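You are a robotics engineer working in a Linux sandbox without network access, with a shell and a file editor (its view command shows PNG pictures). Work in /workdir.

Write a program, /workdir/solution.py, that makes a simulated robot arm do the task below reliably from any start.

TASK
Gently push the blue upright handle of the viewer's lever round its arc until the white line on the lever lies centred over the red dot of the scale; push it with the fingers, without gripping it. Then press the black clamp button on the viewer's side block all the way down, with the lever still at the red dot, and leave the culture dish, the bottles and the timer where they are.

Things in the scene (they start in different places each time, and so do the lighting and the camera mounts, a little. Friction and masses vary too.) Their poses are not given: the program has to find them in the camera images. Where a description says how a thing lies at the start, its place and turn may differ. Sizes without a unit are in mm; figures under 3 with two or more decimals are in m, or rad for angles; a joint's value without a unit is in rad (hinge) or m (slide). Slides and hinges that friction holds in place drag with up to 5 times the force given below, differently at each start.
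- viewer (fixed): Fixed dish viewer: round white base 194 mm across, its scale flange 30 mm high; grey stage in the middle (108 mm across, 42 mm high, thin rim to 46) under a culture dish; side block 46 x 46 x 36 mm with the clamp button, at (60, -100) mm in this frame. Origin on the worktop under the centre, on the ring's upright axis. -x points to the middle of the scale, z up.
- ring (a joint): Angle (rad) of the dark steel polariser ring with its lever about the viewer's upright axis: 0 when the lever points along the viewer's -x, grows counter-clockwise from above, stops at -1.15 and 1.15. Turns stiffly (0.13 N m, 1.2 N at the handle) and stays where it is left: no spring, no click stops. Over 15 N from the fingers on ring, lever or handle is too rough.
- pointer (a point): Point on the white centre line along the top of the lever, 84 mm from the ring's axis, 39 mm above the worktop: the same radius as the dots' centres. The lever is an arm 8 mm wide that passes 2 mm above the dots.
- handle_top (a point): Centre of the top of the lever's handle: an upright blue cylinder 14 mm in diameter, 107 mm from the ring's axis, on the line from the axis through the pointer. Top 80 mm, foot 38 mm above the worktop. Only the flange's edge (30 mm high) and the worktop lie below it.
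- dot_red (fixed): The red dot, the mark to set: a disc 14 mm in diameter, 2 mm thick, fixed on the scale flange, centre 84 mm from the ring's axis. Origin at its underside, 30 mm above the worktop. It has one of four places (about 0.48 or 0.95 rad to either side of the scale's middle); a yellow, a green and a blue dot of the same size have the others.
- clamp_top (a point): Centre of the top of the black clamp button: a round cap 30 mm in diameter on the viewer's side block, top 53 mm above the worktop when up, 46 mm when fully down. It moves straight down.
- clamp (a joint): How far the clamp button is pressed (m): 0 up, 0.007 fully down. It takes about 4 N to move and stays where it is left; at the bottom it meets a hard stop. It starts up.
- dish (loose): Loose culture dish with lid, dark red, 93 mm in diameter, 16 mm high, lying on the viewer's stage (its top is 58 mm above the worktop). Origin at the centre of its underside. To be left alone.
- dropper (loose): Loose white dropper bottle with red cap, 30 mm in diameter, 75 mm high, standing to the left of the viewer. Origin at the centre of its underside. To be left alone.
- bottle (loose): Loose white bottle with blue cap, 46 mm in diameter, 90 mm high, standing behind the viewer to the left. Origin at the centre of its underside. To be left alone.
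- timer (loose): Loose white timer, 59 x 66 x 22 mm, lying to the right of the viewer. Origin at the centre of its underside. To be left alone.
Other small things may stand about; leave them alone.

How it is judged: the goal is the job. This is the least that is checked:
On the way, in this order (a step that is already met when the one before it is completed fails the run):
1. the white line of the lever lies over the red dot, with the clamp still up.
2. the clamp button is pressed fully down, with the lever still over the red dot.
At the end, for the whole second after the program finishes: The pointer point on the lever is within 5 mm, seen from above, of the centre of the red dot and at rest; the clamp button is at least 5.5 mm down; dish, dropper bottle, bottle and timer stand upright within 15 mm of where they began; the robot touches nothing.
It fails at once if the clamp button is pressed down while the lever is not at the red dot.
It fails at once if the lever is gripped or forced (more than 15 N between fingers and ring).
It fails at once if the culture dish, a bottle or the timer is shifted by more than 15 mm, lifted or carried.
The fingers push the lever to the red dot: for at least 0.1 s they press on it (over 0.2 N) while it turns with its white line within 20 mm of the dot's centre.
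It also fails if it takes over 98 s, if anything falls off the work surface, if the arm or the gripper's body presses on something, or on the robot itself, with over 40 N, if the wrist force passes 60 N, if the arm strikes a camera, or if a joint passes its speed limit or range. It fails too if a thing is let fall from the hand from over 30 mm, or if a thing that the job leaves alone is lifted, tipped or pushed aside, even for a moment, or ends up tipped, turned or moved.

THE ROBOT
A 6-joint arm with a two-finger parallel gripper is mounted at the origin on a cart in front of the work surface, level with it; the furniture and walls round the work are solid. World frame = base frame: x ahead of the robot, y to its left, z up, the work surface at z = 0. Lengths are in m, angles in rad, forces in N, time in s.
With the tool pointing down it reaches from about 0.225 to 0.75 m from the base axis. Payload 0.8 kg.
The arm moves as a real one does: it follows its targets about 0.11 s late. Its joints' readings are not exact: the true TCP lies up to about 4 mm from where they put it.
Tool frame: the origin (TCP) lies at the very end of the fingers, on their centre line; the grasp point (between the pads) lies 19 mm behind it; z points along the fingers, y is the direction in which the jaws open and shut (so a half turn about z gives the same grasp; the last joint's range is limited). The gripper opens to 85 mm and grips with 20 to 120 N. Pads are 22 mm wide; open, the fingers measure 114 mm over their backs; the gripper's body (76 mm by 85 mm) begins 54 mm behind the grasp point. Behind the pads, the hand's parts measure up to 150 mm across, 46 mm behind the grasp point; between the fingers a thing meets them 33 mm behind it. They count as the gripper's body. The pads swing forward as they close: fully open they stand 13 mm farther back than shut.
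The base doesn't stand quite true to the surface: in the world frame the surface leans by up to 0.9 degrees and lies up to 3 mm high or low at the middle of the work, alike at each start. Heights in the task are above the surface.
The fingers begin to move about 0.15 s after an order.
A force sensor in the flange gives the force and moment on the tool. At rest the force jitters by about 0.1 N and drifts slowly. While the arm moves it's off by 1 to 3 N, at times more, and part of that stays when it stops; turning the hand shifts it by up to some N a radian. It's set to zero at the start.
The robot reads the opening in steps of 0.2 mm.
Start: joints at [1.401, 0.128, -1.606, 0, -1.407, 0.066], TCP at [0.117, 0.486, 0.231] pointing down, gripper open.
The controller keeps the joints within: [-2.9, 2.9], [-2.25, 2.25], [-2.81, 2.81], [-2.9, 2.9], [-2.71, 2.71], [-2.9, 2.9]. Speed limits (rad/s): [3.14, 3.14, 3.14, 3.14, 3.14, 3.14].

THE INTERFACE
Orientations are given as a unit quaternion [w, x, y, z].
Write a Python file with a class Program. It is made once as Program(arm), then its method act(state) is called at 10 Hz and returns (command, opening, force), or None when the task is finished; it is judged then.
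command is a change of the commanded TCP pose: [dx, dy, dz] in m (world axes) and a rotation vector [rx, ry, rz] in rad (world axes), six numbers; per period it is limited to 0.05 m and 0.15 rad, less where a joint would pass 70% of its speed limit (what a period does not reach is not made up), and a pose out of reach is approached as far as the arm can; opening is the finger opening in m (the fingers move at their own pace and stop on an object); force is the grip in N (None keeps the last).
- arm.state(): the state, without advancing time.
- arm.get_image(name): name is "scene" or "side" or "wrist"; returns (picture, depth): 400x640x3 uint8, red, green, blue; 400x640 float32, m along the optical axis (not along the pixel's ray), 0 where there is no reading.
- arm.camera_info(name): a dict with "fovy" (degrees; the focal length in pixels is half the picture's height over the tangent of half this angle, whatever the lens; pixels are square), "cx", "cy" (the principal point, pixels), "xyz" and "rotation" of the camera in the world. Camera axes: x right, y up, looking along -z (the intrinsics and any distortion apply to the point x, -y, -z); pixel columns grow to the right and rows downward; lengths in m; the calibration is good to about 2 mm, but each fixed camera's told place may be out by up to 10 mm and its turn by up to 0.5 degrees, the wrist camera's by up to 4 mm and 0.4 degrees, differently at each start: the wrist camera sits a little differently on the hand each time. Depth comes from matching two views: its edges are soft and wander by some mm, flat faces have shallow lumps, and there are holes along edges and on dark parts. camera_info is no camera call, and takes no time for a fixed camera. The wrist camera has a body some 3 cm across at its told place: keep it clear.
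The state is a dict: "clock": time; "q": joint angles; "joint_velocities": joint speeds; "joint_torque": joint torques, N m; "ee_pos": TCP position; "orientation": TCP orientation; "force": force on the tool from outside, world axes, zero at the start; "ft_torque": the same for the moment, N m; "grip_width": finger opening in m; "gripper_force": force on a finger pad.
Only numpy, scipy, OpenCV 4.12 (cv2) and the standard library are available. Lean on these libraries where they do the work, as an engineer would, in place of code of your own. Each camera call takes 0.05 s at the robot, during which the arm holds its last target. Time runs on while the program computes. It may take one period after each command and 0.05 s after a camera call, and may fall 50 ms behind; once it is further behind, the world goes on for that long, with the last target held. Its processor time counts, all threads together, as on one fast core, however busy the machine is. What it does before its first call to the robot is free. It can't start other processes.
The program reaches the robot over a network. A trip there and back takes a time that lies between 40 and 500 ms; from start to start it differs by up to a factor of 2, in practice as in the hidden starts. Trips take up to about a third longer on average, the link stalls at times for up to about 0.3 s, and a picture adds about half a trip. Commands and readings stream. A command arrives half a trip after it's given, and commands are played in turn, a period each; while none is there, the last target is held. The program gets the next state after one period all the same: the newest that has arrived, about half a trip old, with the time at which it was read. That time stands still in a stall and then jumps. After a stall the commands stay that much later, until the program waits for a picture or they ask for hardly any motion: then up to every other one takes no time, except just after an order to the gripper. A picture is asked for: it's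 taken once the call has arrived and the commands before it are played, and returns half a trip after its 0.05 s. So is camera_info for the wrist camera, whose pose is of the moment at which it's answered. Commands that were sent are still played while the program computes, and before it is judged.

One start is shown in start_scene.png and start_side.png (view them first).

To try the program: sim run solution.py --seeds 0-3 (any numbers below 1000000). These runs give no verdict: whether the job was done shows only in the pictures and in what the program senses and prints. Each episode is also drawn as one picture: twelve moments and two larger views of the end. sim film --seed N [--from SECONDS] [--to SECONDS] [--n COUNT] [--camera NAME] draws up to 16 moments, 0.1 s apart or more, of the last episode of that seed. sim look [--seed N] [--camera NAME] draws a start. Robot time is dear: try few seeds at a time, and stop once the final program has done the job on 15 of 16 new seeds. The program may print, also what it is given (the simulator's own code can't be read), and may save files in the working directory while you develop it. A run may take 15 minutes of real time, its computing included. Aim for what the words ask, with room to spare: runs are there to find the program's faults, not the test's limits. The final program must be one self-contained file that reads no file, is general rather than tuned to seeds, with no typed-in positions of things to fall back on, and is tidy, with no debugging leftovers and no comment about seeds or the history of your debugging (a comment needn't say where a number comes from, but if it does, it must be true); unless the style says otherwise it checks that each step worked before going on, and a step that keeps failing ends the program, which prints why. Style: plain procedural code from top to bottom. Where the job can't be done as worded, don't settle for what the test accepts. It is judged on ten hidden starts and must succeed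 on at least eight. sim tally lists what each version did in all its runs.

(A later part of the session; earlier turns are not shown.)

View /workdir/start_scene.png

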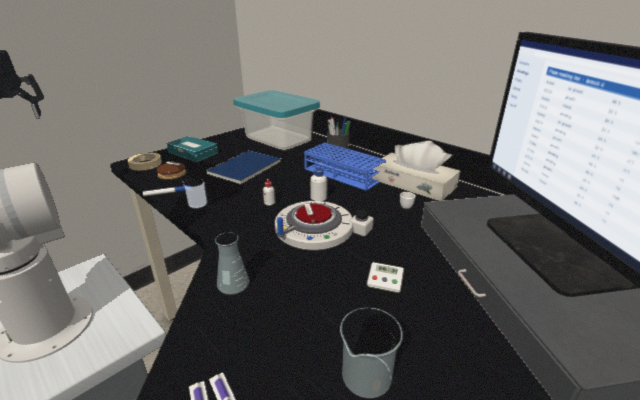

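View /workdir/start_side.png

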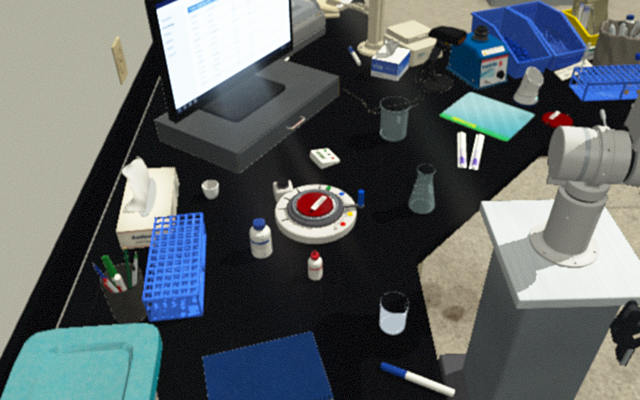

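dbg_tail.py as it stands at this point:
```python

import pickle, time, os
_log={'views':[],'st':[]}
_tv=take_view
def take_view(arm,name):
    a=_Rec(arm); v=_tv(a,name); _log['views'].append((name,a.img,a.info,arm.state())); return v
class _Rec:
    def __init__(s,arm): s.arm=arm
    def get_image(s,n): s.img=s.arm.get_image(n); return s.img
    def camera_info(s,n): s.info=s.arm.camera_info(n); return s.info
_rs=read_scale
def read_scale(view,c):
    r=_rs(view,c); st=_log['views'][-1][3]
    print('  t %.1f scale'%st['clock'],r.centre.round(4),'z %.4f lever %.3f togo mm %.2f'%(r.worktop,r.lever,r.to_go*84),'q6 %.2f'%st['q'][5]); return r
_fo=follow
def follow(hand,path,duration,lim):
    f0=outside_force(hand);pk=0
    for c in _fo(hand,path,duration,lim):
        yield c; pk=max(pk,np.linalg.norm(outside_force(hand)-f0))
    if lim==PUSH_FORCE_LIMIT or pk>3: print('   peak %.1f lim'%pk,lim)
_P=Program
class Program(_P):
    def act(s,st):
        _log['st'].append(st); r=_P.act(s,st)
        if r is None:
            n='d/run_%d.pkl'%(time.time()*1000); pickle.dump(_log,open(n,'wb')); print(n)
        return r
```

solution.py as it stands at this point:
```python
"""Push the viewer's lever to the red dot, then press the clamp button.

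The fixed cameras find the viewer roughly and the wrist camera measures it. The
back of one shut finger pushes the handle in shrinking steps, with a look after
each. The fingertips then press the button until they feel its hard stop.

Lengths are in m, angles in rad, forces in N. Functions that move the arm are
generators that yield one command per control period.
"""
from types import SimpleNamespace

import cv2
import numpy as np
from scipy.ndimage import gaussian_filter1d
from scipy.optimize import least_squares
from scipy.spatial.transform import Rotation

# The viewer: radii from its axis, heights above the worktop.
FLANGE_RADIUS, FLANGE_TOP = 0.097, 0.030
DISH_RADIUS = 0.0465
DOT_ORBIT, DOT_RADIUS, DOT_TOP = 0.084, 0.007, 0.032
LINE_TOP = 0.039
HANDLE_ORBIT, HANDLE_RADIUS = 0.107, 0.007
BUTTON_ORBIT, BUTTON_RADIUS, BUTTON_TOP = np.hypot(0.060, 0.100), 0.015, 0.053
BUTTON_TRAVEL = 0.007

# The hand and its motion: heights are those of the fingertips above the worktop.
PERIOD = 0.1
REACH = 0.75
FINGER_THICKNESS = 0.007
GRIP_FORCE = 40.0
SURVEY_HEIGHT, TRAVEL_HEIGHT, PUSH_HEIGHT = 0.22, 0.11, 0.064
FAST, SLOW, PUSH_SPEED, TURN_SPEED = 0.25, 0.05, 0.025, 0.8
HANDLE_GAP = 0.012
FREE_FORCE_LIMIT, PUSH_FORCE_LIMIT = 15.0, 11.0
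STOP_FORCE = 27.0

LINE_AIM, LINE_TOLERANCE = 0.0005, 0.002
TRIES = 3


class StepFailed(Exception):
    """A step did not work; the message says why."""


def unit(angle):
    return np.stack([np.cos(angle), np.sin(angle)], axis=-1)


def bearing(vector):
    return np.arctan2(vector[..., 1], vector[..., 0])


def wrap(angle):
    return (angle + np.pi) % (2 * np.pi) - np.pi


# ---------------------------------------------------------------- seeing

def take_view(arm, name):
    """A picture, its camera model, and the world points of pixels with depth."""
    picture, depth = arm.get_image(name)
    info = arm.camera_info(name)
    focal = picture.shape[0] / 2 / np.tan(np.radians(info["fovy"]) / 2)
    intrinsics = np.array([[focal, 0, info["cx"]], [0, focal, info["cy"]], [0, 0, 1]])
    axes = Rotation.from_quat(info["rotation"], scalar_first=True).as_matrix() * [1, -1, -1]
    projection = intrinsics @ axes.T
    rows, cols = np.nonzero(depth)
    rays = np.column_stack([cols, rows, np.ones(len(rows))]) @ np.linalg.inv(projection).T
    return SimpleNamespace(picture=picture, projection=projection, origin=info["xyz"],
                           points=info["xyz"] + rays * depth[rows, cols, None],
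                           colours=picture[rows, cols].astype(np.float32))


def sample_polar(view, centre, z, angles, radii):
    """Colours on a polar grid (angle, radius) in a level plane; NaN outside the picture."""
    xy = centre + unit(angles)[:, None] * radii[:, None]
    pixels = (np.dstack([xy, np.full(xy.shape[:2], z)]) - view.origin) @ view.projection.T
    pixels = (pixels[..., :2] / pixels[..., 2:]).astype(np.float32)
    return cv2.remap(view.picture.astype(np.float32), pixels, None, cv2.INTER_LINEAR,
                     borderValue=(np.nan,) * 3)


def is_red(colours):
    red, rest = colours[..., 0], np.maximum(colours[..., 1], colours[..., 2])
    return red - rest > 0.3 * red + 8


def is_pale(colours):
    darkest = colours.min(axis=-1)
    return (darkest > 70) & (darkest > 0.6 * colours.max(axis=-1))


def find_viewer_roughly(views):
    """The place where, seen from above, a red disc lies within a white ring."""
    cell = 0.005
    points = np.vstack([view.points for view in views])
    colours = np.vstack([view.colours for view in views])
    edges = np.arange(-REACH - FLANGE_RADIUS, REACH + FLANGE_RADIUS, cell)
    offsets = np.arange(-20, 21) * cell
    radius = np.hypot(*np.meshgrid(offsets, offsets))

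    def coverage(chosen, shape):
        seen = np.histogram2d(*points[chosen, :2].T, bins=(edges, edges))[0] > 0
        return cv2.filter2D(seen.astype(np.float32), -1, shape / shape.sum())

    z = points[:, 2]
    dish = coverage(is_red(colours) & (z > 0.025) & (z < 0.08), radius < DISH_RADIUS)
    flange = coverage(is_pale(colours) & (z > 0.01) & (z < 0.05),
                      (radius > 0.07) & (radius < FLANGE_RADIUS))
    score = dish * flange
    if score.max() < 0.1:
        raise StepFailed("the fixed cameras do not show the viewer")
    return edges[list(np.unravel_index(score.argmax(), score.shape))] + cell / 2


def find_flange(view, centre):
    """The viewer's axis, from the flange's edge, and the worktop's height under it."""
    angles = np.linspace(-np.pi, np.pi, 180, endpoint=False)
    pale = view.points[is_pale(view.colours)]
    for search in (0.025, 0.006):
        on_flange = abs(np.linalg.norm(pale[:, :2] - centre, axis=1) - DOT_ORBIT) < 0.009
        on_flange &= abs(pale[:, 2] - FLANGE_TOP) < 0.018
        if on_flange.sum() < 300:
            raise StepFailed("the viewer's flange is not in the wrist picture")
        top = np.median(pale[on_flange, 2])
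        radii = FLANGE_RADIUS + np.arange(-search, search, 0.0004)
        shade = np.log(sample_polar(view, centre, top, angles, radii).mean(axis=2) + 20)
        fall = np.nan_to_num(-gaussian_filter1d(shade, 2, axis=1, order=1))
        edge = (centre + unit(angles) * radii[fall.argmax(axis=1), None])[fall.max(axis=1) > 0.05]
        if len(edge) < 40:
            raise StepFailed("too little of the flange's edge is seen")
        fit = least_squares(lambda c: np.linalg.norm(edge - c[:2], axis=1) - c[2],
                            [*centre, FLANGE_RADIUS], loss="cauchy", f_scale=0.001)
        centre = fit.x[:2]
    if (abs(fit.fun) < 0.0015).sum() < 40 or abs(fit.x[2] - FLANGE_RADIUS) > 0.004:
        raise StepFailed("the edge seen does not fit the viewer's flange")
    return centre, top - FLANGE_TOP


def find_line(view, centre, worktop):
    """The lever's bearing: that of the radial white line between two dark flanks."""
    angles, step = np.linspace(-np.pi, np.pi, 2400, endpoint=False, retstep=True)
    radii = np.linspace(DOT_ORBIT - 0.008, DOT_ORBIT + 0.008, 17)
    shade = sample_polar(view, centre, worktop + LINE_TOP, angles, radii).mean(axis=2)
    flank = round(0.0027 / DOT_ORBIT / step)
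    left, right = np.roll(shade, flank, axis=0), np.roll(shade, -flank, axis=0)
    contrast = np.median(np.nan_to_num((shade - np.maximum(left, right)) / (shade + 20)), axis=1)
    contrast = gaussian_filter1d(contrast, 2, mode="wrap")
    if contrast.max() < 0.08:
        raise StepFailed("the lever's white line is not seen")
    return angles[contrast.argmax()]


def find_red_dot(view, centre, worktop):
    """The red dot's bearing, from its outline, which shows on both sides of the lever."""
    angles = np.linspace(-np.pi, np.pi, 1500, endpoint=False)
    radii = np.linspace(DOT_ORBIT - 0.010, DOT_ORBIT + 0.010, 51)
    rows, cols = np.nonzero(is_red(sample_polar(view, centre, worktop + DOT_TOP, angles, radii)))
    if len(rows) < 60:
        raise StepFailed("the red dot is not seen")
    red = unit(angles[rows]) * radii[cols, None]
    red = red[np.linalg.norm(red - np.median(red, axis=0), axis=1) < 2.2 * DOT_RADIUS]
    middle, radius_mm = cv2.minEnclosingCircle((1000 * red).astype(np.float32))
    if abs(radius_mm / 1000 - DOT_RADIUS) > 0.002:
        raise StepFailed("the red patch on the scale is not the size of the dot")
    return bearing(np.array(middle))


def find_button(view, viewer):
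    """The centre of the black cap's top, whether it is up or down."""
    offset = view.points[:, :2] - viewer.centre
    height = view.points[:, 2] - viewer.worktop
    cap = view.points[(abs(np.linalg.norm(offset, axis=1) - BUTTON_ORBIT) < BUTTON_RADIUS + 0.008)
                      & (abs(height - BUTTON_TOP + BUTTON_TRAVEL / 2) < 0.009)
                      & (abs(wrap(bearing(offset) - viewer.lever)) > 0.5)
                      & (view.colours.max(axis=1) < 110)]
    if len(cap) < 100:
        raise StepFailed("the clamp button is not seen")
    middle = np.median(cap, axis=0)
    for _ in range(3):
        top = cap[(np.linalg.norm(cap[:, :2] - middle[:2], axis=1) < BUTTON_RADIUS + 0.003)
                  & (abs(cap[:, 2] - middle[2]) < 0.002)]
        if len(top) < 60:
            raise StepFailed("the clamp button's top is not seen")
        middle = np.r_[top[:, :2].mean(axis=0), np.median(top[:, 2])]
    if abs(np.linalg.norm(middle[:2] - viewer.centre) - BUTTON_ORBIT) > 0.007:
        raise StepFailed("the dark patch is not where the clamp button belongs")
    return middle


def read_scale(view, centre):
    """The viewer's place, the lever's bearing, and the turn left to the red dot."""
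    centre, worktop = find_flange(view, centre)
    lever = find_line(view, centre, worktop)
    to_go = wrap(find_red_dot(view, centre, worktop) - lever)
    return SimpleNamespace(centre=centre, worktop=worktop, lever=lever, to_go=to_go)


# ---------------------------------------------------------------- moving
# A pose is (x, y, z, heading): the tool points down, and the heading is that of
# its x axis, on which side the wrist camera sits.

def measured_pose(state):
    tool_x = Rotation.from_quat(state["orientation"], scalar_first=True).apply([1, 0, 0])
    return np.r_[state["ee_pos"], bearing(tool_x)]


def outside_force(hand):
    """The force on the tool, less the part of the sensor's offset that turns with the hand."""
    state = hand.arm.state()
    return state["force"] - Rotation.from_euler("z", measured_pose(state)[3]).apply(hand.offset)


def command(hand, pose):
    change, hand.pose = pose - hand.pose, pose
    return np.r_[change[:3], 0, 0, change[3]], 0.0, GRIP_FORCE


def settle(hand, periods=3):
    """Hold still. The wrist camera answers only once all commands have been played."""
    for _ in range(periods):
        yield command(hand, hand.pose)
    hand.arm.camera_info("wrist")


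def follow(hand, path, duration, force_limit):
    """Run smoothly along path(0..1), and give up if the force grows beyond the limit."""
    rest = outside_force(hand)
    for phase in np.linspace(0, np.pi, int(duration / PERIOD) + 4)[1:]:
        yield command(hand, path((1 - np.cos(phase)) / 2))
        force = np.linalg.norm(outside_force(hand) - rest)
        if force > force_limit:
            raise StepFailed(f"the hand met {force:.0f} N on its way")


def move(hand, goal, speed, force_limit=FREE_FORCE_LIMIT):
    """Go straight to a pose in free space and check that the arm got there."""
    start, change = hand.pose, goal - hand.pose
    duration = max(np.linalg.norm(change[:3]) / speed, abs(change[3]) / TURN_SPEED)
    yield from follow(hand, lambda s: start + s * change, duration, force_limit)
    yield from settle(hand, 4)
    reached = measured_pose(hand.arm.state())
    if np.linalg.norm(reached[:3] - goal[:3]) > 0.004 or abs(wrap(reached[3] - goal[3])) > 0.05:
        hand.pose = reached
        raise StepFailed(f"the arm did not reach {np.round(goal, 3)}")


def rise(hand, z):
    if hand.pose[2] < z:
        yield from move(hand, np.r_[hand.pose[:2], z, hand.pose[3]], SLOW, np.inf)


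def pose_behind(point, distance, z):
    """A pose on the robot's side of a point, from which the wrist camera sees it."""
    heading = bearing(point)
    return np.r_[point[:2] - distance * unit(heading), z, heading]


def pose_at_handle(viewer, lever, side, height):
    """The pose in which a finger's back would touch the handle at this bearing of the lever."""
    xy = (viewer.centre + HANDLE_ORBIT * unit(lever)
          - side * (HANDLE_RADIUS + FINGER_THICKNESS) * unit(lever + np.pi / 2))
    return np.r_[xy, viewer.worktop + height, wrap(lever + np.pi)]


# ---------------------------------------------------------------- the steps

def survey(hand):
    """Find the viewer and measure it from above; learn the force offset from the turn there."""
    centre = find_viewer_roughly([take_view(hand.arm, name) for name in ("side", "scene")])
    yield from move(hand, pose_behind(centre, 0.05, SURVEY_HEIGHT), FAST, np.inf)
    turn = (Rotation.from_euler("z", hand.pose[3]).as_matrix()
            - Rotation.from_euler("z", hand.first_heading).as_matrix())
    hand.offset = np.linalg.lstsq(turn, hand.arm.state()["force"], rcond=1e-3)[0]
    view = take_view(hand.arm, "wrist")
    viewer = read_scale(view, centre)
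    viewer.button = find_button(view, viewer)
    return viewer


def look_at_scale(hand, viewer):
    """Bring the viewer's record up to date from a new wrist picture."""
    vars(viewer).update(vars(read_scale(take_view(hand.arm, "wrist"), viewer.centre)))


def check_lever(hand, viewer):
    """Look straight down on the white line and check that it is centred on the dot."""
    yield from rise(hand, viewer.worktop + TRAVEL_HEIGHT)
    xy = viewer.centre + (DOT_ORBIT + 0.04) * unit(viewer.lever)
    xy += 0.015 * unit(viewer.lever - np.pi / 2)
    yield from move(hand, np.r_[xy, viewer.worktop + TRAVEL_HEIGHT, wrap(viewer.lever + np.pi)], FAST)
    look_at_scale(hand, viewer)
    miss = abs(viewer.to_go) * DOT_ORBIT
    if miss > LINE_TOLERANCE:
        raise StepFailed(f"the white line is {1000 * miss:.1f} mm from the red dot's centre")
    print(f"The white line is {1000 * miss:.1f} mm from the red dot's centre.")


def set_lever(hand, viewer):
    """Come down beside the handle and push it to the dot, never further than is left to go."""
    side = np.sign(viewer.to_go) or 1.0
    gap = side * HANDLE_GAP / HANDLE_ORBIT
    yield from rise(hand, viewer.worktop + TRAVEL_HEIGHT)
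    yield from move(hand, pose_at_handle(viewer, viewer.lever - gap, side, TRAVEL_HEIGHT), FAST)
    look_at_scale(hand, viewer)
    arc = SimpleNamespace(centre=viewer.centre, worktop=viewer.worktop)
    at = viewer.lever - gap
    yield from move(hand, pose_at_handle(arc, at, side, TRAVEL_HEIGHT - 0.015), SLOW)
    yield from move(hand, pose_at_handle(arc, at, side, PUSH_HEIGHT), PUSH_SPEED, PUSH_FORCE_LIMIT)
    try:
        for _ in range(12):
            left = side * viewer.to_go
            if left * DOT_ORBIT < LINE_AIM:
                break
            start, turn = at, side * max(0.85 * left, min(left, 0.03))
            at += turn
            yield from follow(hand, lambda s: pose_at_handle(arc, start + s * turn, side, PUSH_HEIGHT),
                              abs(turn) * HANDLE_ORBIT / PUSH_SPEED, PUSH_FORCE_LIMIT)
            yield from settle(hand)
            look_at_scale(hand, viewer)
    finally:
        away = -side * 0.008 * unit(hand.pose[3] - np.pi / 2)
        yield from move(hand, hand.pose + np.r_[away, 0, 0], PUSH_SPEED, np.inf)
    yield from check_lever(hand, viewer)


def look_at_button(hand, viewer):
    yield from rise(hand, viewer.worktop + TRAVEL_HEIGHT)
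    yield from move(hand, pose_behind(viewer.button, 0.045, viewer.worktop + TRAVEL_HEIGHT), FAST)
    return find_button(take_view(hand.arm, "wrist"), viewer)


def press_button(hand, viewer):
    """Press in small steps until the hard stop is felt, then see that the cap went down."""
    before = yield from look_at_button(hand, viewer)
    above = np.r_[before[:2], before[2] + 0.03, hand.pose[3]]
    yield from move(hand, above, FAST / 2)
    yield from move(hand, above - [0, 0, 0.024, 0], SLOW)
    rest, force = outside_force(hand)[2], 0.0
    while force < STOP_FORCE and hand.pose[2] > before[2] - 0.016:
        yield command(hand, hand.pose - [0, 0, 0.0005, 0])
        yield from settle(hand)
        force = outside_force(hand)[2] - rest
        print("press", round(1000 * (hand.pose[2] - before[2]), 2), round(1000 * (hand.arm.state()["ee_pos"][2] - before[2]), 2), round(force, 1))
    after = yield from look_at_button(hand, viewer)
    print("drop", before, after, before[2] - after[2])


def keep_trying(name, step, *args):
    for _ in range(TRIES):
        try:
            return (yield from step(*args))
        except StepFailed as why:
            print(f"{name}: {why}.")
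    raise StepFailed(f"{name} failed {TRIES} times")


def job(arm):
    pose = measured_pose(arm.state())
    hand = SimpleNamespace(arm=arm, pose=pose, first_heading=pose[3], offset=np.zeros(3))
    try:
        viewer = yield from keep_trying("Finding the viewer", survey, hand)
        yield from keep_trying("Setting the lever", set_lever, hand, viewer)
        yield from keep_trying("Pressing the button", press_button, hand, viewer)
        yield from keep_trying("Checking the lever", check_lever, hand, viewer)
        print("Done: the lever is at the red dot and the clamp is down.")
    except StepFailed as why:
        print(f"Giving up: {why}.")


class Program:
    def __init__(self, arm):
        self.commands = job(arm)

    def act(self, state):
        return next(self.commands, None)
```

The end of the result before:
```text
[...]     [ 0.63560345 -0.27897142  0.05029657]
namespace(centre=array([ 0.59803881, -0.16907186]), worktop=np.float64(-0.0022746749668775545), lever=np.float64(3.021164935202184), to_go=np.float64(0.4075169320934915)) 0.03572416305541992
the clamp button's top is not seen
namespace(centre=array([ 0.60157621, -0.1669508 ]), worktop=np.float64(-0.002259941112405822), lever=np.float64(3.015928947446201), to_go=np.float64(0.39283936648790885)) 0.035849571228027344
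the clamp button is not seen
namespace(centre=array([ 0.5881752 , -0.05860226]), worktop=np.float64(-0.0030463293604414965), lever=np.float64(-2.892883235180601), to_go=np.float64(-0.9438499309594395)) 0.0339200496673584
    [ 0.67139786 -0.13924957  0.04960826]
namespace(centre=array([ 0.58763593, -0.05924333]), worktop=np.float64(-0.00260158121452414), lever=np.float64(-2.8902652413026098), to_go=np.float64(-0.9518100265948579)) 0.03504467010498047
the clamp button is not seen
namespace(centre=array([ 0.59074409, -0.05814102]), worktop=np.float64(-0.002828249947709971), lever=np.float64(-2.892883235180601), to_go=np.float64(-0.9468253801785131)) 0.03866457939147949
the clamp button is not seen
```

```bash
cd /workdir; cat solution.py dbg_tail.py > dbg.py; sim run dbg.py --seeds 0-1
```

```text
seed 0: ran (68.38 s, 0.44 s of it while the program computed)
  peaks (forces smoothed over 0.04 s; joint_speed as a share of its limit): {'wrist_N': 31.2, 'joint_speed': 0.31}
  printed:
       peak 16.2 lim inf
      t 5.8 scale [ 0.5991 -0.1695] z -0.0012 lever 2.985 togo mm 34.83 q6 0.06
      t 8.2 scale [ 0.5979 -0.1704] z -0.0012 lever 2.987 togo mm 34.94 q6 0.08
       peak 1.0 lim 11.0
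       peak 7.2 lim 11.0
      t 15.0 scale [ 0.5981 -0.1719] z -0.0006 lever -3.019 togo mm 11.54 q6 -0.35
       peak 0.8 lim 11.0
      t 17.2 scale [ 0.5984 -0.1722] z -0.0006 lever -2.903 togo mm 1.89 q6 -0.49
       peak 0.2 lim 11.0
      t 18.9 scale [ 0.5984 -0.1723] z -0.0006 lever -2.882 togo mm 0.13 q6 -0.52
       peak 4.9 lim inf
      t 24.3 scale [ 0.5985 -0.1717] z -0.0008 lever -2.882 togo mm 0.14 q6 -0.57
    The white line is 0.1 mm from the red dot's centre.
    press 5.5 5.78 -0.1
    press 5.0 5.14 0.2
    press 4.5 4.71 0.2
    press 4.0 4.14 0.3
    press 3.5 3.63 0.4
    press 3.0 3.25 0.5
    press 2.5 2.6 0.3
    press 2.0 2.22 0.3
    press 1.5 1.63 0.2
    press 1.0 1.23 0.3
    press 0.5 0.62 0.3
    press -0.0 0.23 0.3
    press -0.5 -0.37 0.0
    press -1.0 -0.74 0.1
    press -1.5 -0.85 3.2
    press -2.0 -0.88 7.4
    press -2.5 -0.87 9.2
    press -3.0 -0.91 11.0
    press -3.5 -1.16 11.7
    press -4.0 -1.69 11.7
    press -4.5 -2.18 11.7
    press -5.0 -2.67 11.8
    press -5.5 -3.19 11.7
    press -6.0 -3.69 12.0
    press -6.5 -4.18 12.0
    press -7.0 -4.68 11.9
    press -7.5 -5.2 11.7
    press -8.0 -5.7 12.0
    press -8.5 -6.2 11.6
    press -9.0 -6.72 11.6
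    press -9.5 -7.19 11.7
    press -10.0 -7.71 11.7
    press -10.5 -7.9 13.8
    press -11.0 -7.94 14.9
    press -11.5 -7.98 16.8
    press -12.0 -7.96 18.6
    press -12.5 -8.01 20.5
    press -13.0 -8.03 22.1
    press -13.5 -8.03 24.3
    press -14.0 -8.08 26.1
    press -14.5 -8.06 27.9
       peak 32.1 lim inf
    drop [ 0.63688028 -0.28045523  0.05263298] [ 0.63652935 -0.28063405  0.04520586] 0.007427123157207796
      t 66.9 scale [ 0.5985 -0.1721] z -0.0006 lever -2.882 togo mm 0.08 q6 -0.57
    The white line is 0.1 mm from the red dot's centre.
    Done: the lever is at the red dot and the clamp is down.
    d/run_1799219287167.pkl
seed 1: ran (73.78 s, 0.45 s of it while the program computed)
  peaks (forces smoothed over 0.04 s; joint_speed as a share of its limit): {'wrist_N': 30.2, 'joint_speed': 0.33}
  printed:
       peak 9.9 lim inf
      t 5.8 scale [ 0.5886 -0.0583] z -0.0030 lever -2.896 togo mm -79.19 q6 0.06
      t 8.5 scale [ 0.5873 -0.0601] z -0.0023 lever -2.898 togo mm -79.48 q6 -0.51
       peak 0.7 lim 11.0
       peak 5.1 lim 11.0
      t 17.5 scale [ 0.5888 -0.059 ] z -0.0024 lever 2.621 togo mm -15.24 q6 0.46
       peak 1.8 lim 11.0
      t 20.1 scale [ 0.5892 -0.0588] z -0.0025 lever 2.471 togo mm -2.92 q6 0.65
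       peak 0.5 lim 11.0
      t 22.2 scale [ 0.5893 -0.0588] z -0.0025 lever 2.443 togo mm -0.38 q6 0.68
      t 27.9 scale [ 0.5897 -0.0583] z -0.0029 lever 2.450 togo mm -0.43 q6 0.83
    The white line is 0.4 mm from the red dot's centre.
    press 5.5 5.92 0.3
    press 5.0 5.17 0.4
    press 4.5 4.75 0.8
    press 4.0 4.13 0.6
    press 3.5 3.76 0.4
    press 3.0 3.14 0.2
    press 2.5 2.75 0.3
    press 2.0 2.13 0.4
    press 1.5 1.76 0.1
    press 1.0 1.12 0.4
    press 0.5 0.75 0.4
    press -0.0 0.15 0.4
    press -0.5 0.06 2.0
    press -1.0 -0.01 6.5
    press -1.5 -0.01 8.5
    press -2.0 -0.05 10.4
    press -2.5 -0.01 12.0
    press -3.0 -0.46 12.1
    press -3.5 -1.0 12.2
    press -4.0 -1.52 12.2
    press -4.5 -1.96 12.2
    press -5.0 -2.51 12.2
    press -5.5 -3.01 12.3
    press -6.0 -3.5 12.4
    press -6.5 -4.02 12.4
    press -7.0 -4.52 12.2
    press -7.5 -5.03 12.2
    press -8.0 -5.54 12.2
    press -8.5 -6.03 12.1
    press -9.0 -6.53 12.0
    press -9.5 -7.01 12.6
    press -10.0 -7.06 14.1
    press -10.5 -7.08 16.1
    press -11.0 -7.09 18.0
    press -11.5 -7.11 19.8
    press -12.0 -7.13 21.7
    press -12.5 -7.17 23.6
    press -13.0 -7.17 25.4
    press -13.5 -7.17 27.5
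       peak 31.5 lim inf
    drop [ 0.67363781 -0.13907544  0.05043968] [ 0.67345165 -0.13909827  0.04305506] 0.00738461074174554
      t 72.2 scale [ 0.5896 -0.0582] z -0.0028 lever 2.450 togo mm -0.55 q6 0.82
    The white line is 0.6 mm from the red dot's centre.
    Done: the lever is at the red dot and the clamp is down.
    d/run_1799219298922.pkl
seed 0 drawn, picture: /workdir/pics/film_9_0.png
seed 1 drawn, picture: /workdir/pics/film_9_1.png
2 run
```

```bash
cd /workdir; cat > fl.py <<'E'
import pickle,sys,numpy as np
from solution import *
L=pickle.load(open(sys.argv[1],'rb'));S=L['st'];h0=measured_pose(S[0])[3]
s=L['views'][2][3];Rz=lambda h:Rotation.from_euler('z',h).as_matrix()
b=np.linalg.lstsq(Rz(measured_pose(s)[3])-Rz(h0),s['force'],rcond=1e-3)[0]
for s in S:
    if float(sys.argv[2])<s['clock']<float(sys.argv[3]):
        p=measured_pose(s);print('%.2f'%s['clock'],p.round(4),(Rz(-p[3])@(s['force']-(Rz(p[3])-Rz(h0))@b)).round(1))
E
python3 fl.py d/run_1799219287167.pkl 12 21; sim film --seed 0 --from 11 --to 20 --n 9 --camera wrist
```

View /workdir/pics/film_9_1.png

```text
12.03 [ 0.4984 -0.1287  0.0631 -0.2667] [-0.  -0.4 -0.1]
12.12 [ 0.4984 -0.1287  0.0631 -0.2667] [ 0.1 -0.3  0.1]
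12.21 [ 0.4984 -0.1287  0.0631 -0.2667] [-0.1 -0.4  0.2]
12.32 [ 0.4983 -0.1288  0.0631 -0.2645] [ 0.1 -0.  -0.1]
12.43 [ 0.498  -0.1294  0.0629 -0.2576] [-0.1  0.2 -0.2]
12.53 [ 0.4974 -0.1306  0.0627 -0.2461] [0.2 0.5 0. ]
12.60 [ 0.4969 -0.1318  0.0625 -0.2344] [0.6 0.7 0.3]
12.71 [ 0.4962 -0.1334  0.0624 -0.2131] [0.3 5.5 0.4]
12.83 [ 0.4954 -0.1352  0.0625 -0.1824] [0.3 5.9 0. ]
12.92 [ 0.4947 -0.1374  0.0625 -0.1598] [ 0.2  5.5 -0.3]
12.99 [ 0.494  -0.1396  0.0625 -0.1382] [0.2 5.3 0.3]
13.12 [ 0.4929 -0.1438  0.0625 -0.098 ] [0.9 5.9 1. ]
13.22 [ 0.4921 -0.147   0.0626 -0.0674] [1.9 5.5 0.3]
13.32 [ 0.4915 -0.1501  0.0627 -0.0373] [ 2.6  5.3 -1.4]
13.43 [ 0.491  -0.1531  0.0626 -0.009 ] [ 1.7  6.5 -0.2]
13.53 [ 0.4906 -0.1562  0.0626  0.0189] [ 1.2  6.7 -0.4]
13.62 [ 0.4903 -0.1584  0.0626  0.0394] [ 1.2  5.6 -0.4]
13.72 [ 0.4901 -0.1603  0.0626  0.057 ] [ 1.3  6.  -0.1]
13.80 [ 0.49   -0.1617  0.0627  0.0696] [1.3 5.4 0.6]
13.90 [ 0.49   -0.1629  0.0627  0.0803] [1.1 5.9 0.7]
15.18 [ 0.4899 -0.1637  0.0627  0.0883] [1.2 6.1 0.6]
15.28 [ 0.4899 -0.1637  0.0627  0.0882] [1.3 6.1 0.5]
15.36 [ 0.4899 -0.1637  0.0627  0.0883] [1.2 6.  0.5]
15.46 [ 0.4899 -0.1637  0.0627  0.089 ] [1.3 6.3 0.7]
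15.55 [ 0.4898 -0.1641  0.0626  0.0936] [1.  5.7 0.2]
15.68 [ 0.4898 -0.1661  0.0627  0.113 ] [2.  6.  0.4]
15.78 [ 0.4897 -0.1685  0.0627  0.1353] [1.7 6.3 0.7]
15.87 [ 0.4897 -0.1708  0.0627  0.1558] [1.2 6.4 0.8]
15.97 [ 0.4898 -0.1736  0.0627  0.1801] [1.2 6.4 1. ]
16.07 [ 0.4898 -0.1754  0.0627  0.1957] [1.3 5.8 1.5]
17.32 [ 0.4899 -0.1763  0.0627  0.2048] [1.2 5.7 1.4]
17.42 [ 0.4899 -0.1763  0.0627  0.2049] [1.  5.8 1.3]
17.51 [ 0.4899 -0.1763  0.0627  0.2049] [1.  5.7 1.4]
17.64 [ 0.4899 -0.1764  0.0627  0.2073] [1.2 6.1 1.1]
17.73 [ 0.4899 -0.177   0.0627  0.2132] [0.7 6.4 1.2]
17.82 [ 0.4899 -0.1778  0.0627  0.2204] [0.7 6.  1.6]
19.07 [ 0.49   -0.1787  0.0627  0.2274] [1.1 5.7 1.6]
19.18 [ 0.49   -0.1787  0.0627  0.2274] [1.1 6.1 1.6]
19.27 [ 0.49   -0.1787  0.0627  0.2274] [1.  6.  1.6]
19.38 [ 0.49   -0.1787  0.0627  0.2274] [1.  6.  1.5]
19.44 [ 0.49   -0.1787  0.0627  0.2273] [1.1 6.1 1.5]
19.58 [ 0.49   -0.1785  0.0628  0.2258] [ 2.   1.6 -0.4]
19.66 [ 0.4894 -0.1781  0.0628  0.2256] [0.3 0.5 0.1]
19.77 [ 0.4887 -0.1759  0.0629  0.2254] [ 0.2 -0.1  0. ]
19.87 [ 0.4885 -0.1744  0.063   0.2259] [-0.1 -0.6 -0.3]
19.96 [ 0.4885 -0.1736  0.0631  0.2263] [ 0.2 -0.3  0.2]
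20.38 [ 0.4887 -0.173   0.0631  0.2263] [ 0.2 -0.3  0.1]
20.47 [ 0.4887 -0.173   0.0631  0.2263] [ 0.1 -0.4 -0. ]
20.57 [ 0.4887 -0.173   0.063   0.2264] [ 0.2 -0.3 -0.1]
20.65 [ 0.4887 -0.1729  0.0631  0.2264] [ 0.3 -0.3  0. ]
20.77 [ 0.4887 -0.173   0.0635  0.2263] [ 0.1 -0.2 -0.1]
20.88 [ 0.4879 -0.1727  0.0654  0.2263] [ 0.2 -0.6 -0.4]
20.98 [ 0.4881 -0.1728  0.0693  0.2263] [ 0.5 -0.5 -0.9]
picture: /workdir/pics/part_0_0.png
```

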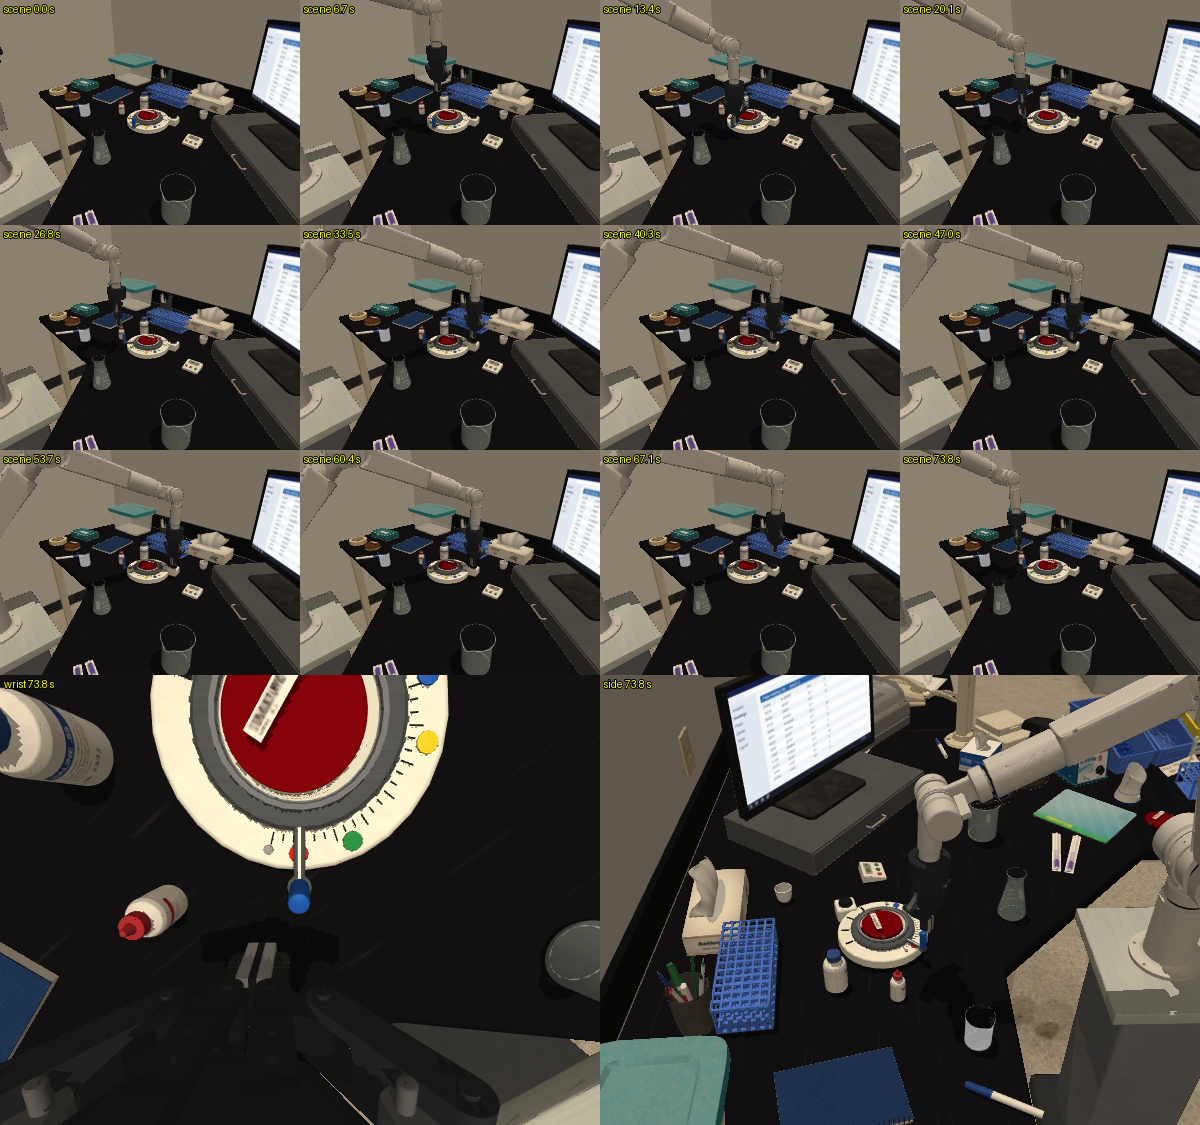

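```bash
cd /workdir; python3 - <<'E'
import pickle,cv2,numpy as np
o=[]
for f in ('d/run_1799219287167.pkl','d/run_1799219298922.pkl'):
    L=pickle.load(open(f,'rb'));im=L['views'][6][1][0]
    o.append(cv2.resize((255*(im[160:340,200:380,::-1]/255.)**.5).astype(np.uint8),None,fx=4,fy=4,interpolation=cv2.INTER_CUBIC))
cv2.imwrite('a.png',np.hstack(o))
E
```

View /workdir/a.png

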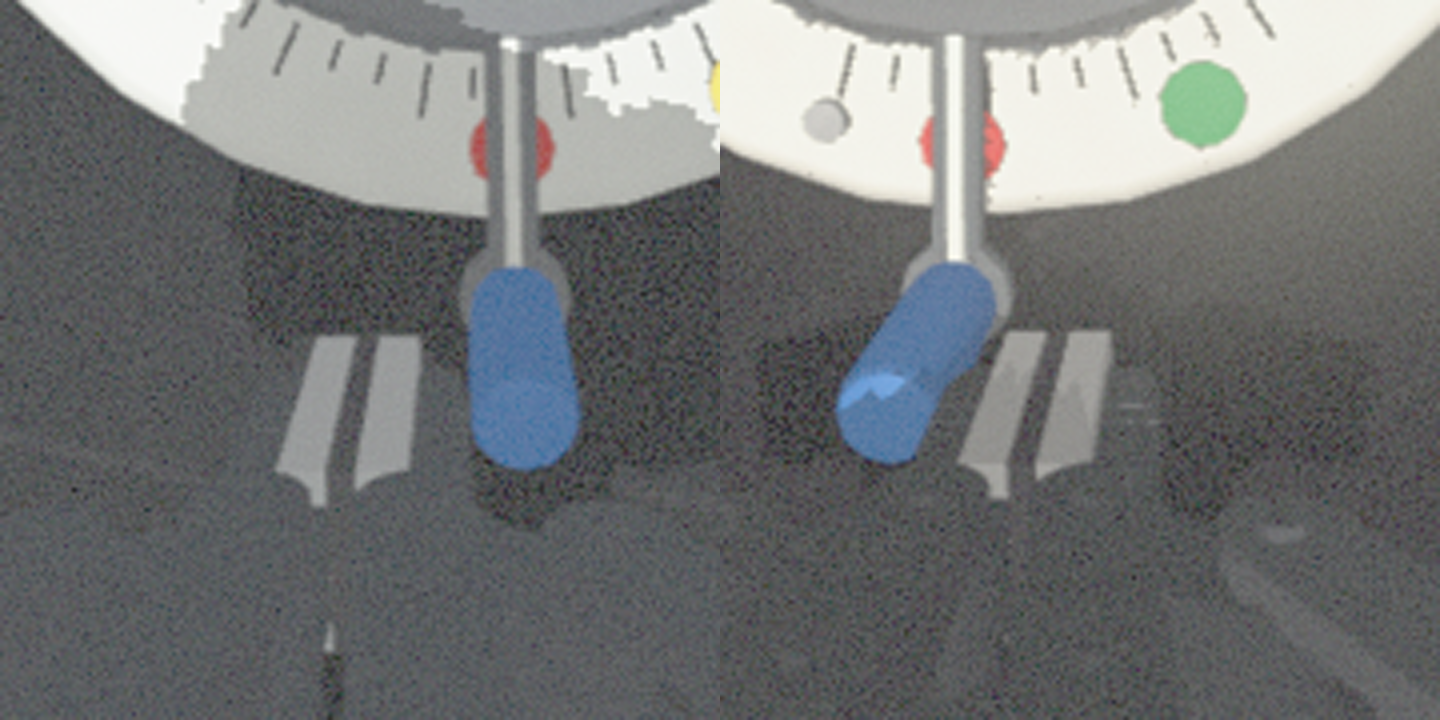

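```bash
cd /workdir; python3 - <<'E'
s=open('solution.py').read()
a=s.index('# The hand and its motion'); b=s.index('class StepFailed')
s=s[:a]+'''# The hand and its motion: heights are those of the fingertips.
PERIOD = 0.1
REACH = 0.75
FINGER_THICKNESS = (0.114 - 0.085) / 2
CAMERA_ASIDE = 0.015
SURVEY_HEIGHT, TRAVEL_HEIGHT, HOVER_HEIGHT, PUSH_HEIGHT = 0.22, 0.11, 0.095, 0.062
FAST, MEDIUM, SLOW, GENTLE, TURN_SPEED = 0.25, 0.12, 0.05, 0.02, 0.8
HANDLE_GAP = 0.011
GRIP_FORCE = 40.0
FREE_FORCE_LIMIT, PUSH_FORCE_LIMIT = 15.0, 11.0
STOP_FORCE = 25.0  # more than the button's greatest drag
ARM_STIFFNESS = 5000.0  # N/m, rounded up

LINE_AIM, LINE_TOLERANCE, BUTTON_TOLERANCE = 0.0005, 0.002, 0.001
TRIES, MAX_PUSHES = 3, 12


'''+s[b:]
a=s.index('def outside_force')
s=s[:a]+'''def sensed_force(hand):
    """The force on the tool, less the part of the sensor's offset that turns with the hand."""
    state = hand.arm.state()
    return state["force"] - Rotation.from_euler("z", measured_pose(state)[3]).apply(hand.offset)


def command(hand, pose):
    change, hand.pose = pose - hand.pose, pose
    return np.r_[change[:3], 0, 0, change[3]], 0.0, GRIP_FORCE


def follow(hand, path, duration, force_limit=np.inf):
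    """Run smoothly along path(0..1), watching the force, and wait until the arm has followed."""
    phases = np.linspace(0, np.pi, int(duration / PERIOD) + 4)[1:]
    for share in [*(1 - np.cos(phases)) / 2, 1, 1, 1]:
        yield command(hand, path(share))
        force = np.linalg.norm(sensed_force(hand) - hand.free_force)
        if force > force_limit:
            raise StepFailed(f"the hand met {force:.0f} N on its way")
    hand.arm.camera_info("wrist")  # answered only once all commands have been played


def shift(hand, change, speed, force_limit=np.inf):
    """Move by a change of pose, in a straight line."""
    start = hand.pose
    duration = max(np.linalg.norm(change[:3]) / speed, abs(change[3]) / TURN_SPEED)
    yield from follow(hand, lambda share: start + share * change, duration, force_limit)


def move(hand, goal, speed, force_limit=FREE_FORCE_LIMIT):
    """Go through free space to a pose and check that the arm got there."""
    hand.free_force = sensed_force(hand)
    yield from shift(hand, goal - hand.pose, speed, force_limit)
    reached = measured_pose(hand.arm.state())
    if np.linalg.norm(reached[:3] - goal[:3]) > 0.005 or abs(wrap(reached[3] - goal[3])) > 0.05:
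        hand.pose = reached
        raise StepFailed(f"the arm did not reach {np.round(goal, 3)}")


def rise(hand):
    """Go straight up, clear of the viewer."""
    if hand.pose[2] < TRAVEL_HEIGHT - 0.001:
        yield from shift(hand, np.array([0, 0, TRAVEL_HEIGHT - hand.pose[2], 0]), SLOW)


def pose_behind(point, distance, z):
    """A pose on the robot's side of a point, from which the wrist camera sees it."""
    heading = bearing(point)
    return np.r_[point[:2] - distance * unit(heading), z, heading]


def pose_by_lever(centre, lever, radius, aside, z):
    """A pose facing the viewer's axis, `aside` counter-clockwise of a lever at this bearing."""
    xy = centre + radius * unit(lever) + aside * unit(lever + np.pi / 2)
    return np.r_[xy, z, wrap(lever + np.pi)]


# ---------------------------------------------------------------- the steps

def survey(hand):
    """Find the viewer and measure it from above; learn the force offset from the turn there."""
    centre = find_viewer_roughly([take_view(hand.arm, name) for name in ("side", "scene")])
    yield from move(hand, pose_behind(centre, 0.05, SURVEY_HEIGHT), FAST, np.inf)
    view = take_view(hand.arm, "wrist")
    turn = (Rotation.from_euler("z", hand.pose[3]).as_matrix()
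            - Rotation.from_euler("z", hand.first_heading).as_matrix())
    hand.offset = np.linalg.lstsq(turn, hand.arm.state()["force"], rcond=1e-3)[0]
    viewer = SimpleNamespace(centre=centre)
    read_scale(view, viewer)
    viewer.button = find_button(view, viewer)
    return viewer


def look_at_lever(hand, viewer):
    """Look down on the white line; return how far it is from the red dot's centre."""
    yield from rise(hand)
    pose = pose_by_lever(viewer.centre, viewer.lever, DOT_ORBIT + 0.04, -CAMERA_ASIDE, TRAVEL_HEIGHT)
    yield from move(hand, pose, MEDIUM)
    read_scale(take_view(hand.arm, "wrist"), viewer)
    return abs(viewer.to_go) * DOT_ORBIT


def check_lever(hand, viewer):
    miss = yield from look_at_lever(hand, viewer)
    message = f"the white line is {1000 * miss:.1f} mm from the red dot's centre"
    if miss > LINE_TOLERANCE:
        raise StepFailed(message)
    print(f"Checked: {message}.")


def set_lever(hand, viewer):
    """Come down beside the handle and push it round, never further than is left to go."""
    if (yield from look_at_lever(hand, viewer)) <= LINE_TOLERANCE:
        return
    centre, worktop, way = viewer.centre, viewer.worktop, np.sign(viewer.to_go)

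    def touching(lever, height=PUSH_HEIGHT):
        aside = -way * (HANDLE_RADIUS + FINGER_THICKNESS)
        return pose_by_lever(centre, lever, HANDLE_ORBIT, aside, worktop + height)

    at = viewer.lever - way * HANDLE_GAP / HANDLE_ORBIT
    yield from move(hand, touching(at, HOVER_HEIGHT), SLOW)
    yield from move(hand, touching(at), GENTLE, PUSH_FORCE_LIMIT)
    hand.free_force = sensed_force(hand)
    for _ in range(MAX_PUSHES):
        left = way * viewer.to_go
        if left * DOT_ORBIT < LINE_AIM:
            break
        turn = way * max(0.85 * left, min(left, 0.03))
        yield from follow(hand, lambda share: touching(at + share * turn),
                          abs(turn) * HANDLE_ORBIT / GENTLE, PUSH_FORCE_LIMIT)
        at += turn
        read_scale(take_view(hand.arm, "wrist"), viewer)
    yield from shift(hand, touching(at - way * HANDLE_GAP / HANDLE_ORBIT) - hand.pose, GENTLE)
    yield from check_lever(hand, viewer)


def look_at_button(hand, viewer):
    yield from rise(hand)
    yield from move(hand, pose_behind(viewer.button, 0.045, TRAVEL_HEIGHT), MEDIUM)
    return find_button(take_view(hand.arm, "wrist"), viewer)


def press_button(hand, viewer):
    """Press in steps until the hard stop is felt, then see that the cap went all the way down."""
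    top = viewer.button[2]
    yield from rise(hand)
    yield from move(hand, np.r_[viewer.button[:2], top + 0.03, hand.pose[3]], MEDIUM)
    yield from move(hand, np.r_[viewer.button[:2], top + 0.006, hand.pose[3]], SLOW)
    hand.free_force, force = sensed_force(hand), 0.0
    while force < STOP_FORCE:
        if hand.pose[2] < top - BUTTON_TRAVEL - 0.015:
            raise StepFailed("no hard stop was felt")
        step = min(0.003, (STOP_FORCE + 3 - force) / ARM_STIFFNESS)
        yield from shift(hand, np.array([0, 0, -step, 0]), GENTLE, STOP_FORCE + 10)
        force = (sensed_force(hand) - hand.free_force)[2]
    drop = top - (yield from look_at_button(hand, viewer))[2]
    message = f"the button went down {1000 * drop:.1f} mm under {force:.0f} N"
    if drop < BUTTON_TRAVEL - BUTTON_TOLERANCE:
        raise StepFailed(message)
    print(f"Checked: {message}.")


def keep_trying(name, step, *args):
    for _ in range(TRIES):
        try:
            return (yield from step(*args))
        except StepFailed as why:
            print(f"{name} failed: {why}.")
    raise StepFailed(f"{name} failed {TRIES} times")


def job(arm):
    pose = measured_pose(arm.state())
    hand = SimpleNamespace(arm=arm, pose=pose, first_heading=pose[3],
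                           offset=np.zeros(3), free_force=np.zeros(3))
    try:
        viewer = yield from keep_trying("Finding the viewer", survey, hand)
        yield from keep_trying("Setting the lever", set_lever, hand, viewer)
        viewer.button = yield from keep_trying("Finding the button", look_at_button, hand, viewer)
        yield from keep_trying("Pressing the button", press_button, hand, viewer)
        yield from keep_trying("Checking the lever", check_lever, hand, viewer)
        print("Done: the lever is at the red dot and the clamp is down.")
    except StepFailed as why:
        print(f"Giving up. {why}.")
        yield from rise(hand)


'''+s[s.index('class Program'):]
a=s.index('def read_scale'); b=s.index('# ---------------------------------------------------------------- moving')
s=s[:a]+'''def read_scale(view, viewer):
    """Update the viewer's place, the lever's bearing, and the turn left to the red dot."""
    centre, worktop = find_flange(view, viewer.centre)
    lever = find_line(view, centre, worktop)
    to_go = wrap(find_red_dot(view, centre, worktop) - lever)
    viewer.centre, viewer.worktop, viewer.lever, viewer.to_go = centre, worktop, lever, to_go


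'''+s[b:]
open('solution.py','w').write(s)
t=open('dbg_tail.py').read()
t=t.replace("def read_scale(view,c):\n    r=_rs(view,c);","def read_scale(view,r):\n    _rs(view,r);")
a=t.index('def follow');b=t.index('_P=')
t=t[:a]+'''def follow(hand,path,duration,lim=np.inf):
    pk=0;p0=hand.pose
    for c in _fo(hand,path,duration,lim):
        yield c; f=sensed_force(hand)-hand.free_force; pk=max(pk,np.linalg.norm(f))
    if lim==PUSH_FORCE_LIMIT or (pk>3 and lim==FREE_FORCE_LIMIT): print('   peak %.1f lim'%pk,lim,'end',Rotation.from_euler('z',-hand.pose[3]).apply(f).round(1))
    if lim==STOP_FORCE+10: print('%.1f/%.0f'%(1000*hand.arm.state()['ee_pos'][2],f[2]),end=' ')
'''+t[b:]
open('dbg_tail.py','w').write(t)
E
cat solution.py dbg_tail.py > dbg.py; sim run dbg.py --seeds 2-5
```

```text
seed 2: ran (53.32 s, 0.47 s of it while the program computed)
  peaks (forces smoothed over 0.04 s; joint_speed as a share of its limit): {'wrist_N': 33.16, 'joint_speed': 0.34}
  printed:
      t 5.9 scale [ 0.4992 -0.1523] z -0.0018 lever 2.435 togo mm -53.23 q6 0.07
      t 9.0 scale [ 0.4977 -0.1506] z -0.0018 lever 2.435 togo mm -53.75 q6 0.64
       peak 0.9 lim 11.0 end [-0.2 -0.   0.3]
       peak 4.5 lim 11.0 end [-2.2 -2.8 -2.6]
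      t 18.7 scale [ 0.4984 -0.1496] z -0.0020 lever 2.018 togo mm -19.15 q6 1.08
       peak 4.7 lim 11.0 end [-2.2 -3.  -1.4]
      t 21.7 scale [ 0.499 -0.149] z -0.0022 lever 1.827 togo mm -5.67 q6 1.30
       peak 4.0 lim 11.0 end [-2.1 -2.8 -0.2]
      t 24.0 scale [ 0.4992 -0.1488] z -0.0022 lever 1.778 togo mm 3.85 q6 1.36
      t 29.9 scale [ 0.4994 -0.1484] z -0.0021 lever 1.783 togo mm 1.19 q6 1.38
    Checked: the white line is 1.2 mm from the red dot's centre.
    55.2/0 52.8/-0 50.2/7 47.2/7 45.7/10 45.6/25 Checked: the button went down 7.2 mm under 31 N.
      t 51.8 scale [ 0.4994 -0.1484] z -0.0021 lever 1.783 togo mm 1.22 q6 1.38
    Checked: the white line is 1.2 mm from the red dot's centre.
    Done: the lever is at the red dot and the clamp is down.
    d/run_1799219540968.pkl
seed 3: ran (55.1 s, 0.43 s of it while the program computed)
  peaks (forces smoothed over 0.04 s; joint_speed as a share of its limit): {'wrist_N': 29.88, 'joint_speed': 0.31}
  printed:
      t 5.6 scale [ 0.6112 -0.0883] z -0.0005 lever 2.974 togo mm -91.65 q6 0.06
      t 8.6 scale [ 0.6098 -0.0892] z -0.0004 lever 2.974 togo mm -92.27 q6 0.13
       peak 1.0 lim 11.0 end [ 0.2 -0.3  0.7]
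       peak 3.2 lim 11.0 end [-0.2 -1.6 -0.9]
      t 19.9 scale [ 0.6098 -0.0893] z -0.0007 lever 2.155 togo mm -23.28 q6 1.04
       peak 2.8 lim 11.0 end [-0.4 -1.4 -0.8]
      t 22.9 scale [ 0.6099 -0.0889] z -0.0008 lever 1.919 togo mm -6.33 q6 1.30
       peak 2.3 lim 11.0 end [-0.9 -1.8 -1. ]
      t 25.1 scale [ 0.6099 -0.0887] z -0.0008 lever 1.856 togo mm 3.94 q6 1.37
      t 30.7 scale [ 0.6105 -0.088 ] z -0.0009 lever 1.861 togo mm 1.83 q6 1.40
    Checked: the white line is 1.8 mm from the red dot's centre.
    56.2/0 53.1/-0 51.2/5 49.9/12 46.9/12 44.1/12 44.0/23 44.0/26 Checked: the button went down 7.2 mm under 27 N.
      t 53.6 scale [ 0.6108 -0.0881] z -0.0008 lever 1.864 togo mm 1.57 q6 1.40
    Checked: the white line is 1.6 mm from the red dot's centre.
    Done: the lever is at the red dot and the clamp is down.
    d/run_1799219549683.pkl
seed 4: ran (54.08 s, 0.38 s of it while the program computed)
  peaks (forces smoothed over 0.04 s; joint_speed as a share of its limit): {'wrist_N': 30.43, 'joint_speed': 0.3}
  printed:
      t 6.0 scale [ 0.5466 -0.0177] z -0.0052 lever 2.558 togo mm -45.90 q6 0.07
      t 9.3 scale [ 0.5457 -0.0178] z -0.0054 lever 2.555 togo mm -45.98 q6 0.80
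       peak 0.8 lim 11.0 end [ 0.1 -0.1 -0.1]
       peak 5.3 lim 11.0 end [ 0.2 -4.3 -3.1]
      t 18.7 scale [ 0.5454 -0.0183] z -0.0055 lever 2.196 togo mm -16.31 q6 1.14
       peak 6.6 lim 11.0 end [-1.9 -4.3 -0.6]
      t 21.8 scale [ 0.5453 -0.0184] z -0.0057 lever 2.029 togo mm -2.22 q6 1.32
       peak 6.8 lim 11.0 end [-4.  -5.   2.3]
      t 24.1 scale [ 0.5454 -0.0183] z -0.0057 lever 2.008 togo mm -0.36 q6 1.35
      t 30.5 scale [ 0.546  -0.0177] z -0.0057 lever 2.016 togo mm -0.54 q6 1.39
    Checked: the white line is 0.5 mm from the red dot's centre.
    51.7/0 50.7/8 47.7/12 44.6/12 44.2/20 Checked: the button went down 7.1 mm under 29 N.
      t 52.5 scale [ 0.546  -0.0176] z -0.0057 lever 2.016 togo mm -0.44 q6 1.39
    Checked: the white line is 0.4 mm from the red dot's centre.
    Done: the lever is at the red dot and the clamp is down.
    d/run_1799219547825.pkl
seed 5: ran (52.75 s, 0.31 s of it while the program computed)
  peaks (forces smoothed over 0.04 s; joint_speed as a share of its limit): {'wrist_N': 29.95, 'joint_speed': 0.34}
  printed:
      t 5.9 scale [ 0.5992 -0.0385] z -0.0048 lever -3.063 togo mm 67.18 q6 0.06
      t 8.9 scale [ 0.5984 -0.0389] z -0.0042 lever -3.060 togo mm 67.70 q6 -0.08
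       peak 0.9 lim 11.0 end [-0.  -0.   0.5]
       peak 7.2 lim 11.0 end [4.5 4.7 0.3]
      t 18.6 scale [ 0.599  -0.0374] z -0.0041 lever -2.484 togo mm 19.13 q6 -0.77
       peak 7.6 lim 11.0 end [4.1 4.5 1.1]
      t 21.6 scale [ 0.5991 -0.0369] z -0.0040 lever -2.293 togo mm 4.70 q6 -1.00
       peak 6.9 lim 11.0 end [4.4 4.4 1.4]
      t 23.8 scale [ 0.5992 -0.0367] z -0.0040 lever -2.246 togo mm -0.87 q6 -1.05
      t 29.4 scale [ 0.5996 -0.0367] z -0.0040 lever -2.249 togo mm -0.78 q6 -1.07
    Checked: the white line is 0.8 mm from the red dot's centre.
    51.9/-0 50.6/0 48.7/12 45.7/12 43.5/12 43.4/21 43.4/26 Checked: the button went down 7.4 mm under 27 N.
      t 51.2 scale [ 0.5996 -0.0367] z -0.0040 lever -2.249 togo mm -0.74 q6 -1.07
    Checked: the white line is 0.7 mm from the red dot's centre.
    Done: the lever is at the red dot and the clamp is down.
    d/run_1799219552133.pkl
seed 2 drawn, picture: /workdir/pics/film_13_2.png
seed 3 drawn, picture: /workdir/pics/film_13_3.png
seed 4 drawn, picture: /workdir/pics/film_13_4.png
seed 5 drawn, picture: /workdir/pics/film_13_5.png
4 run
```

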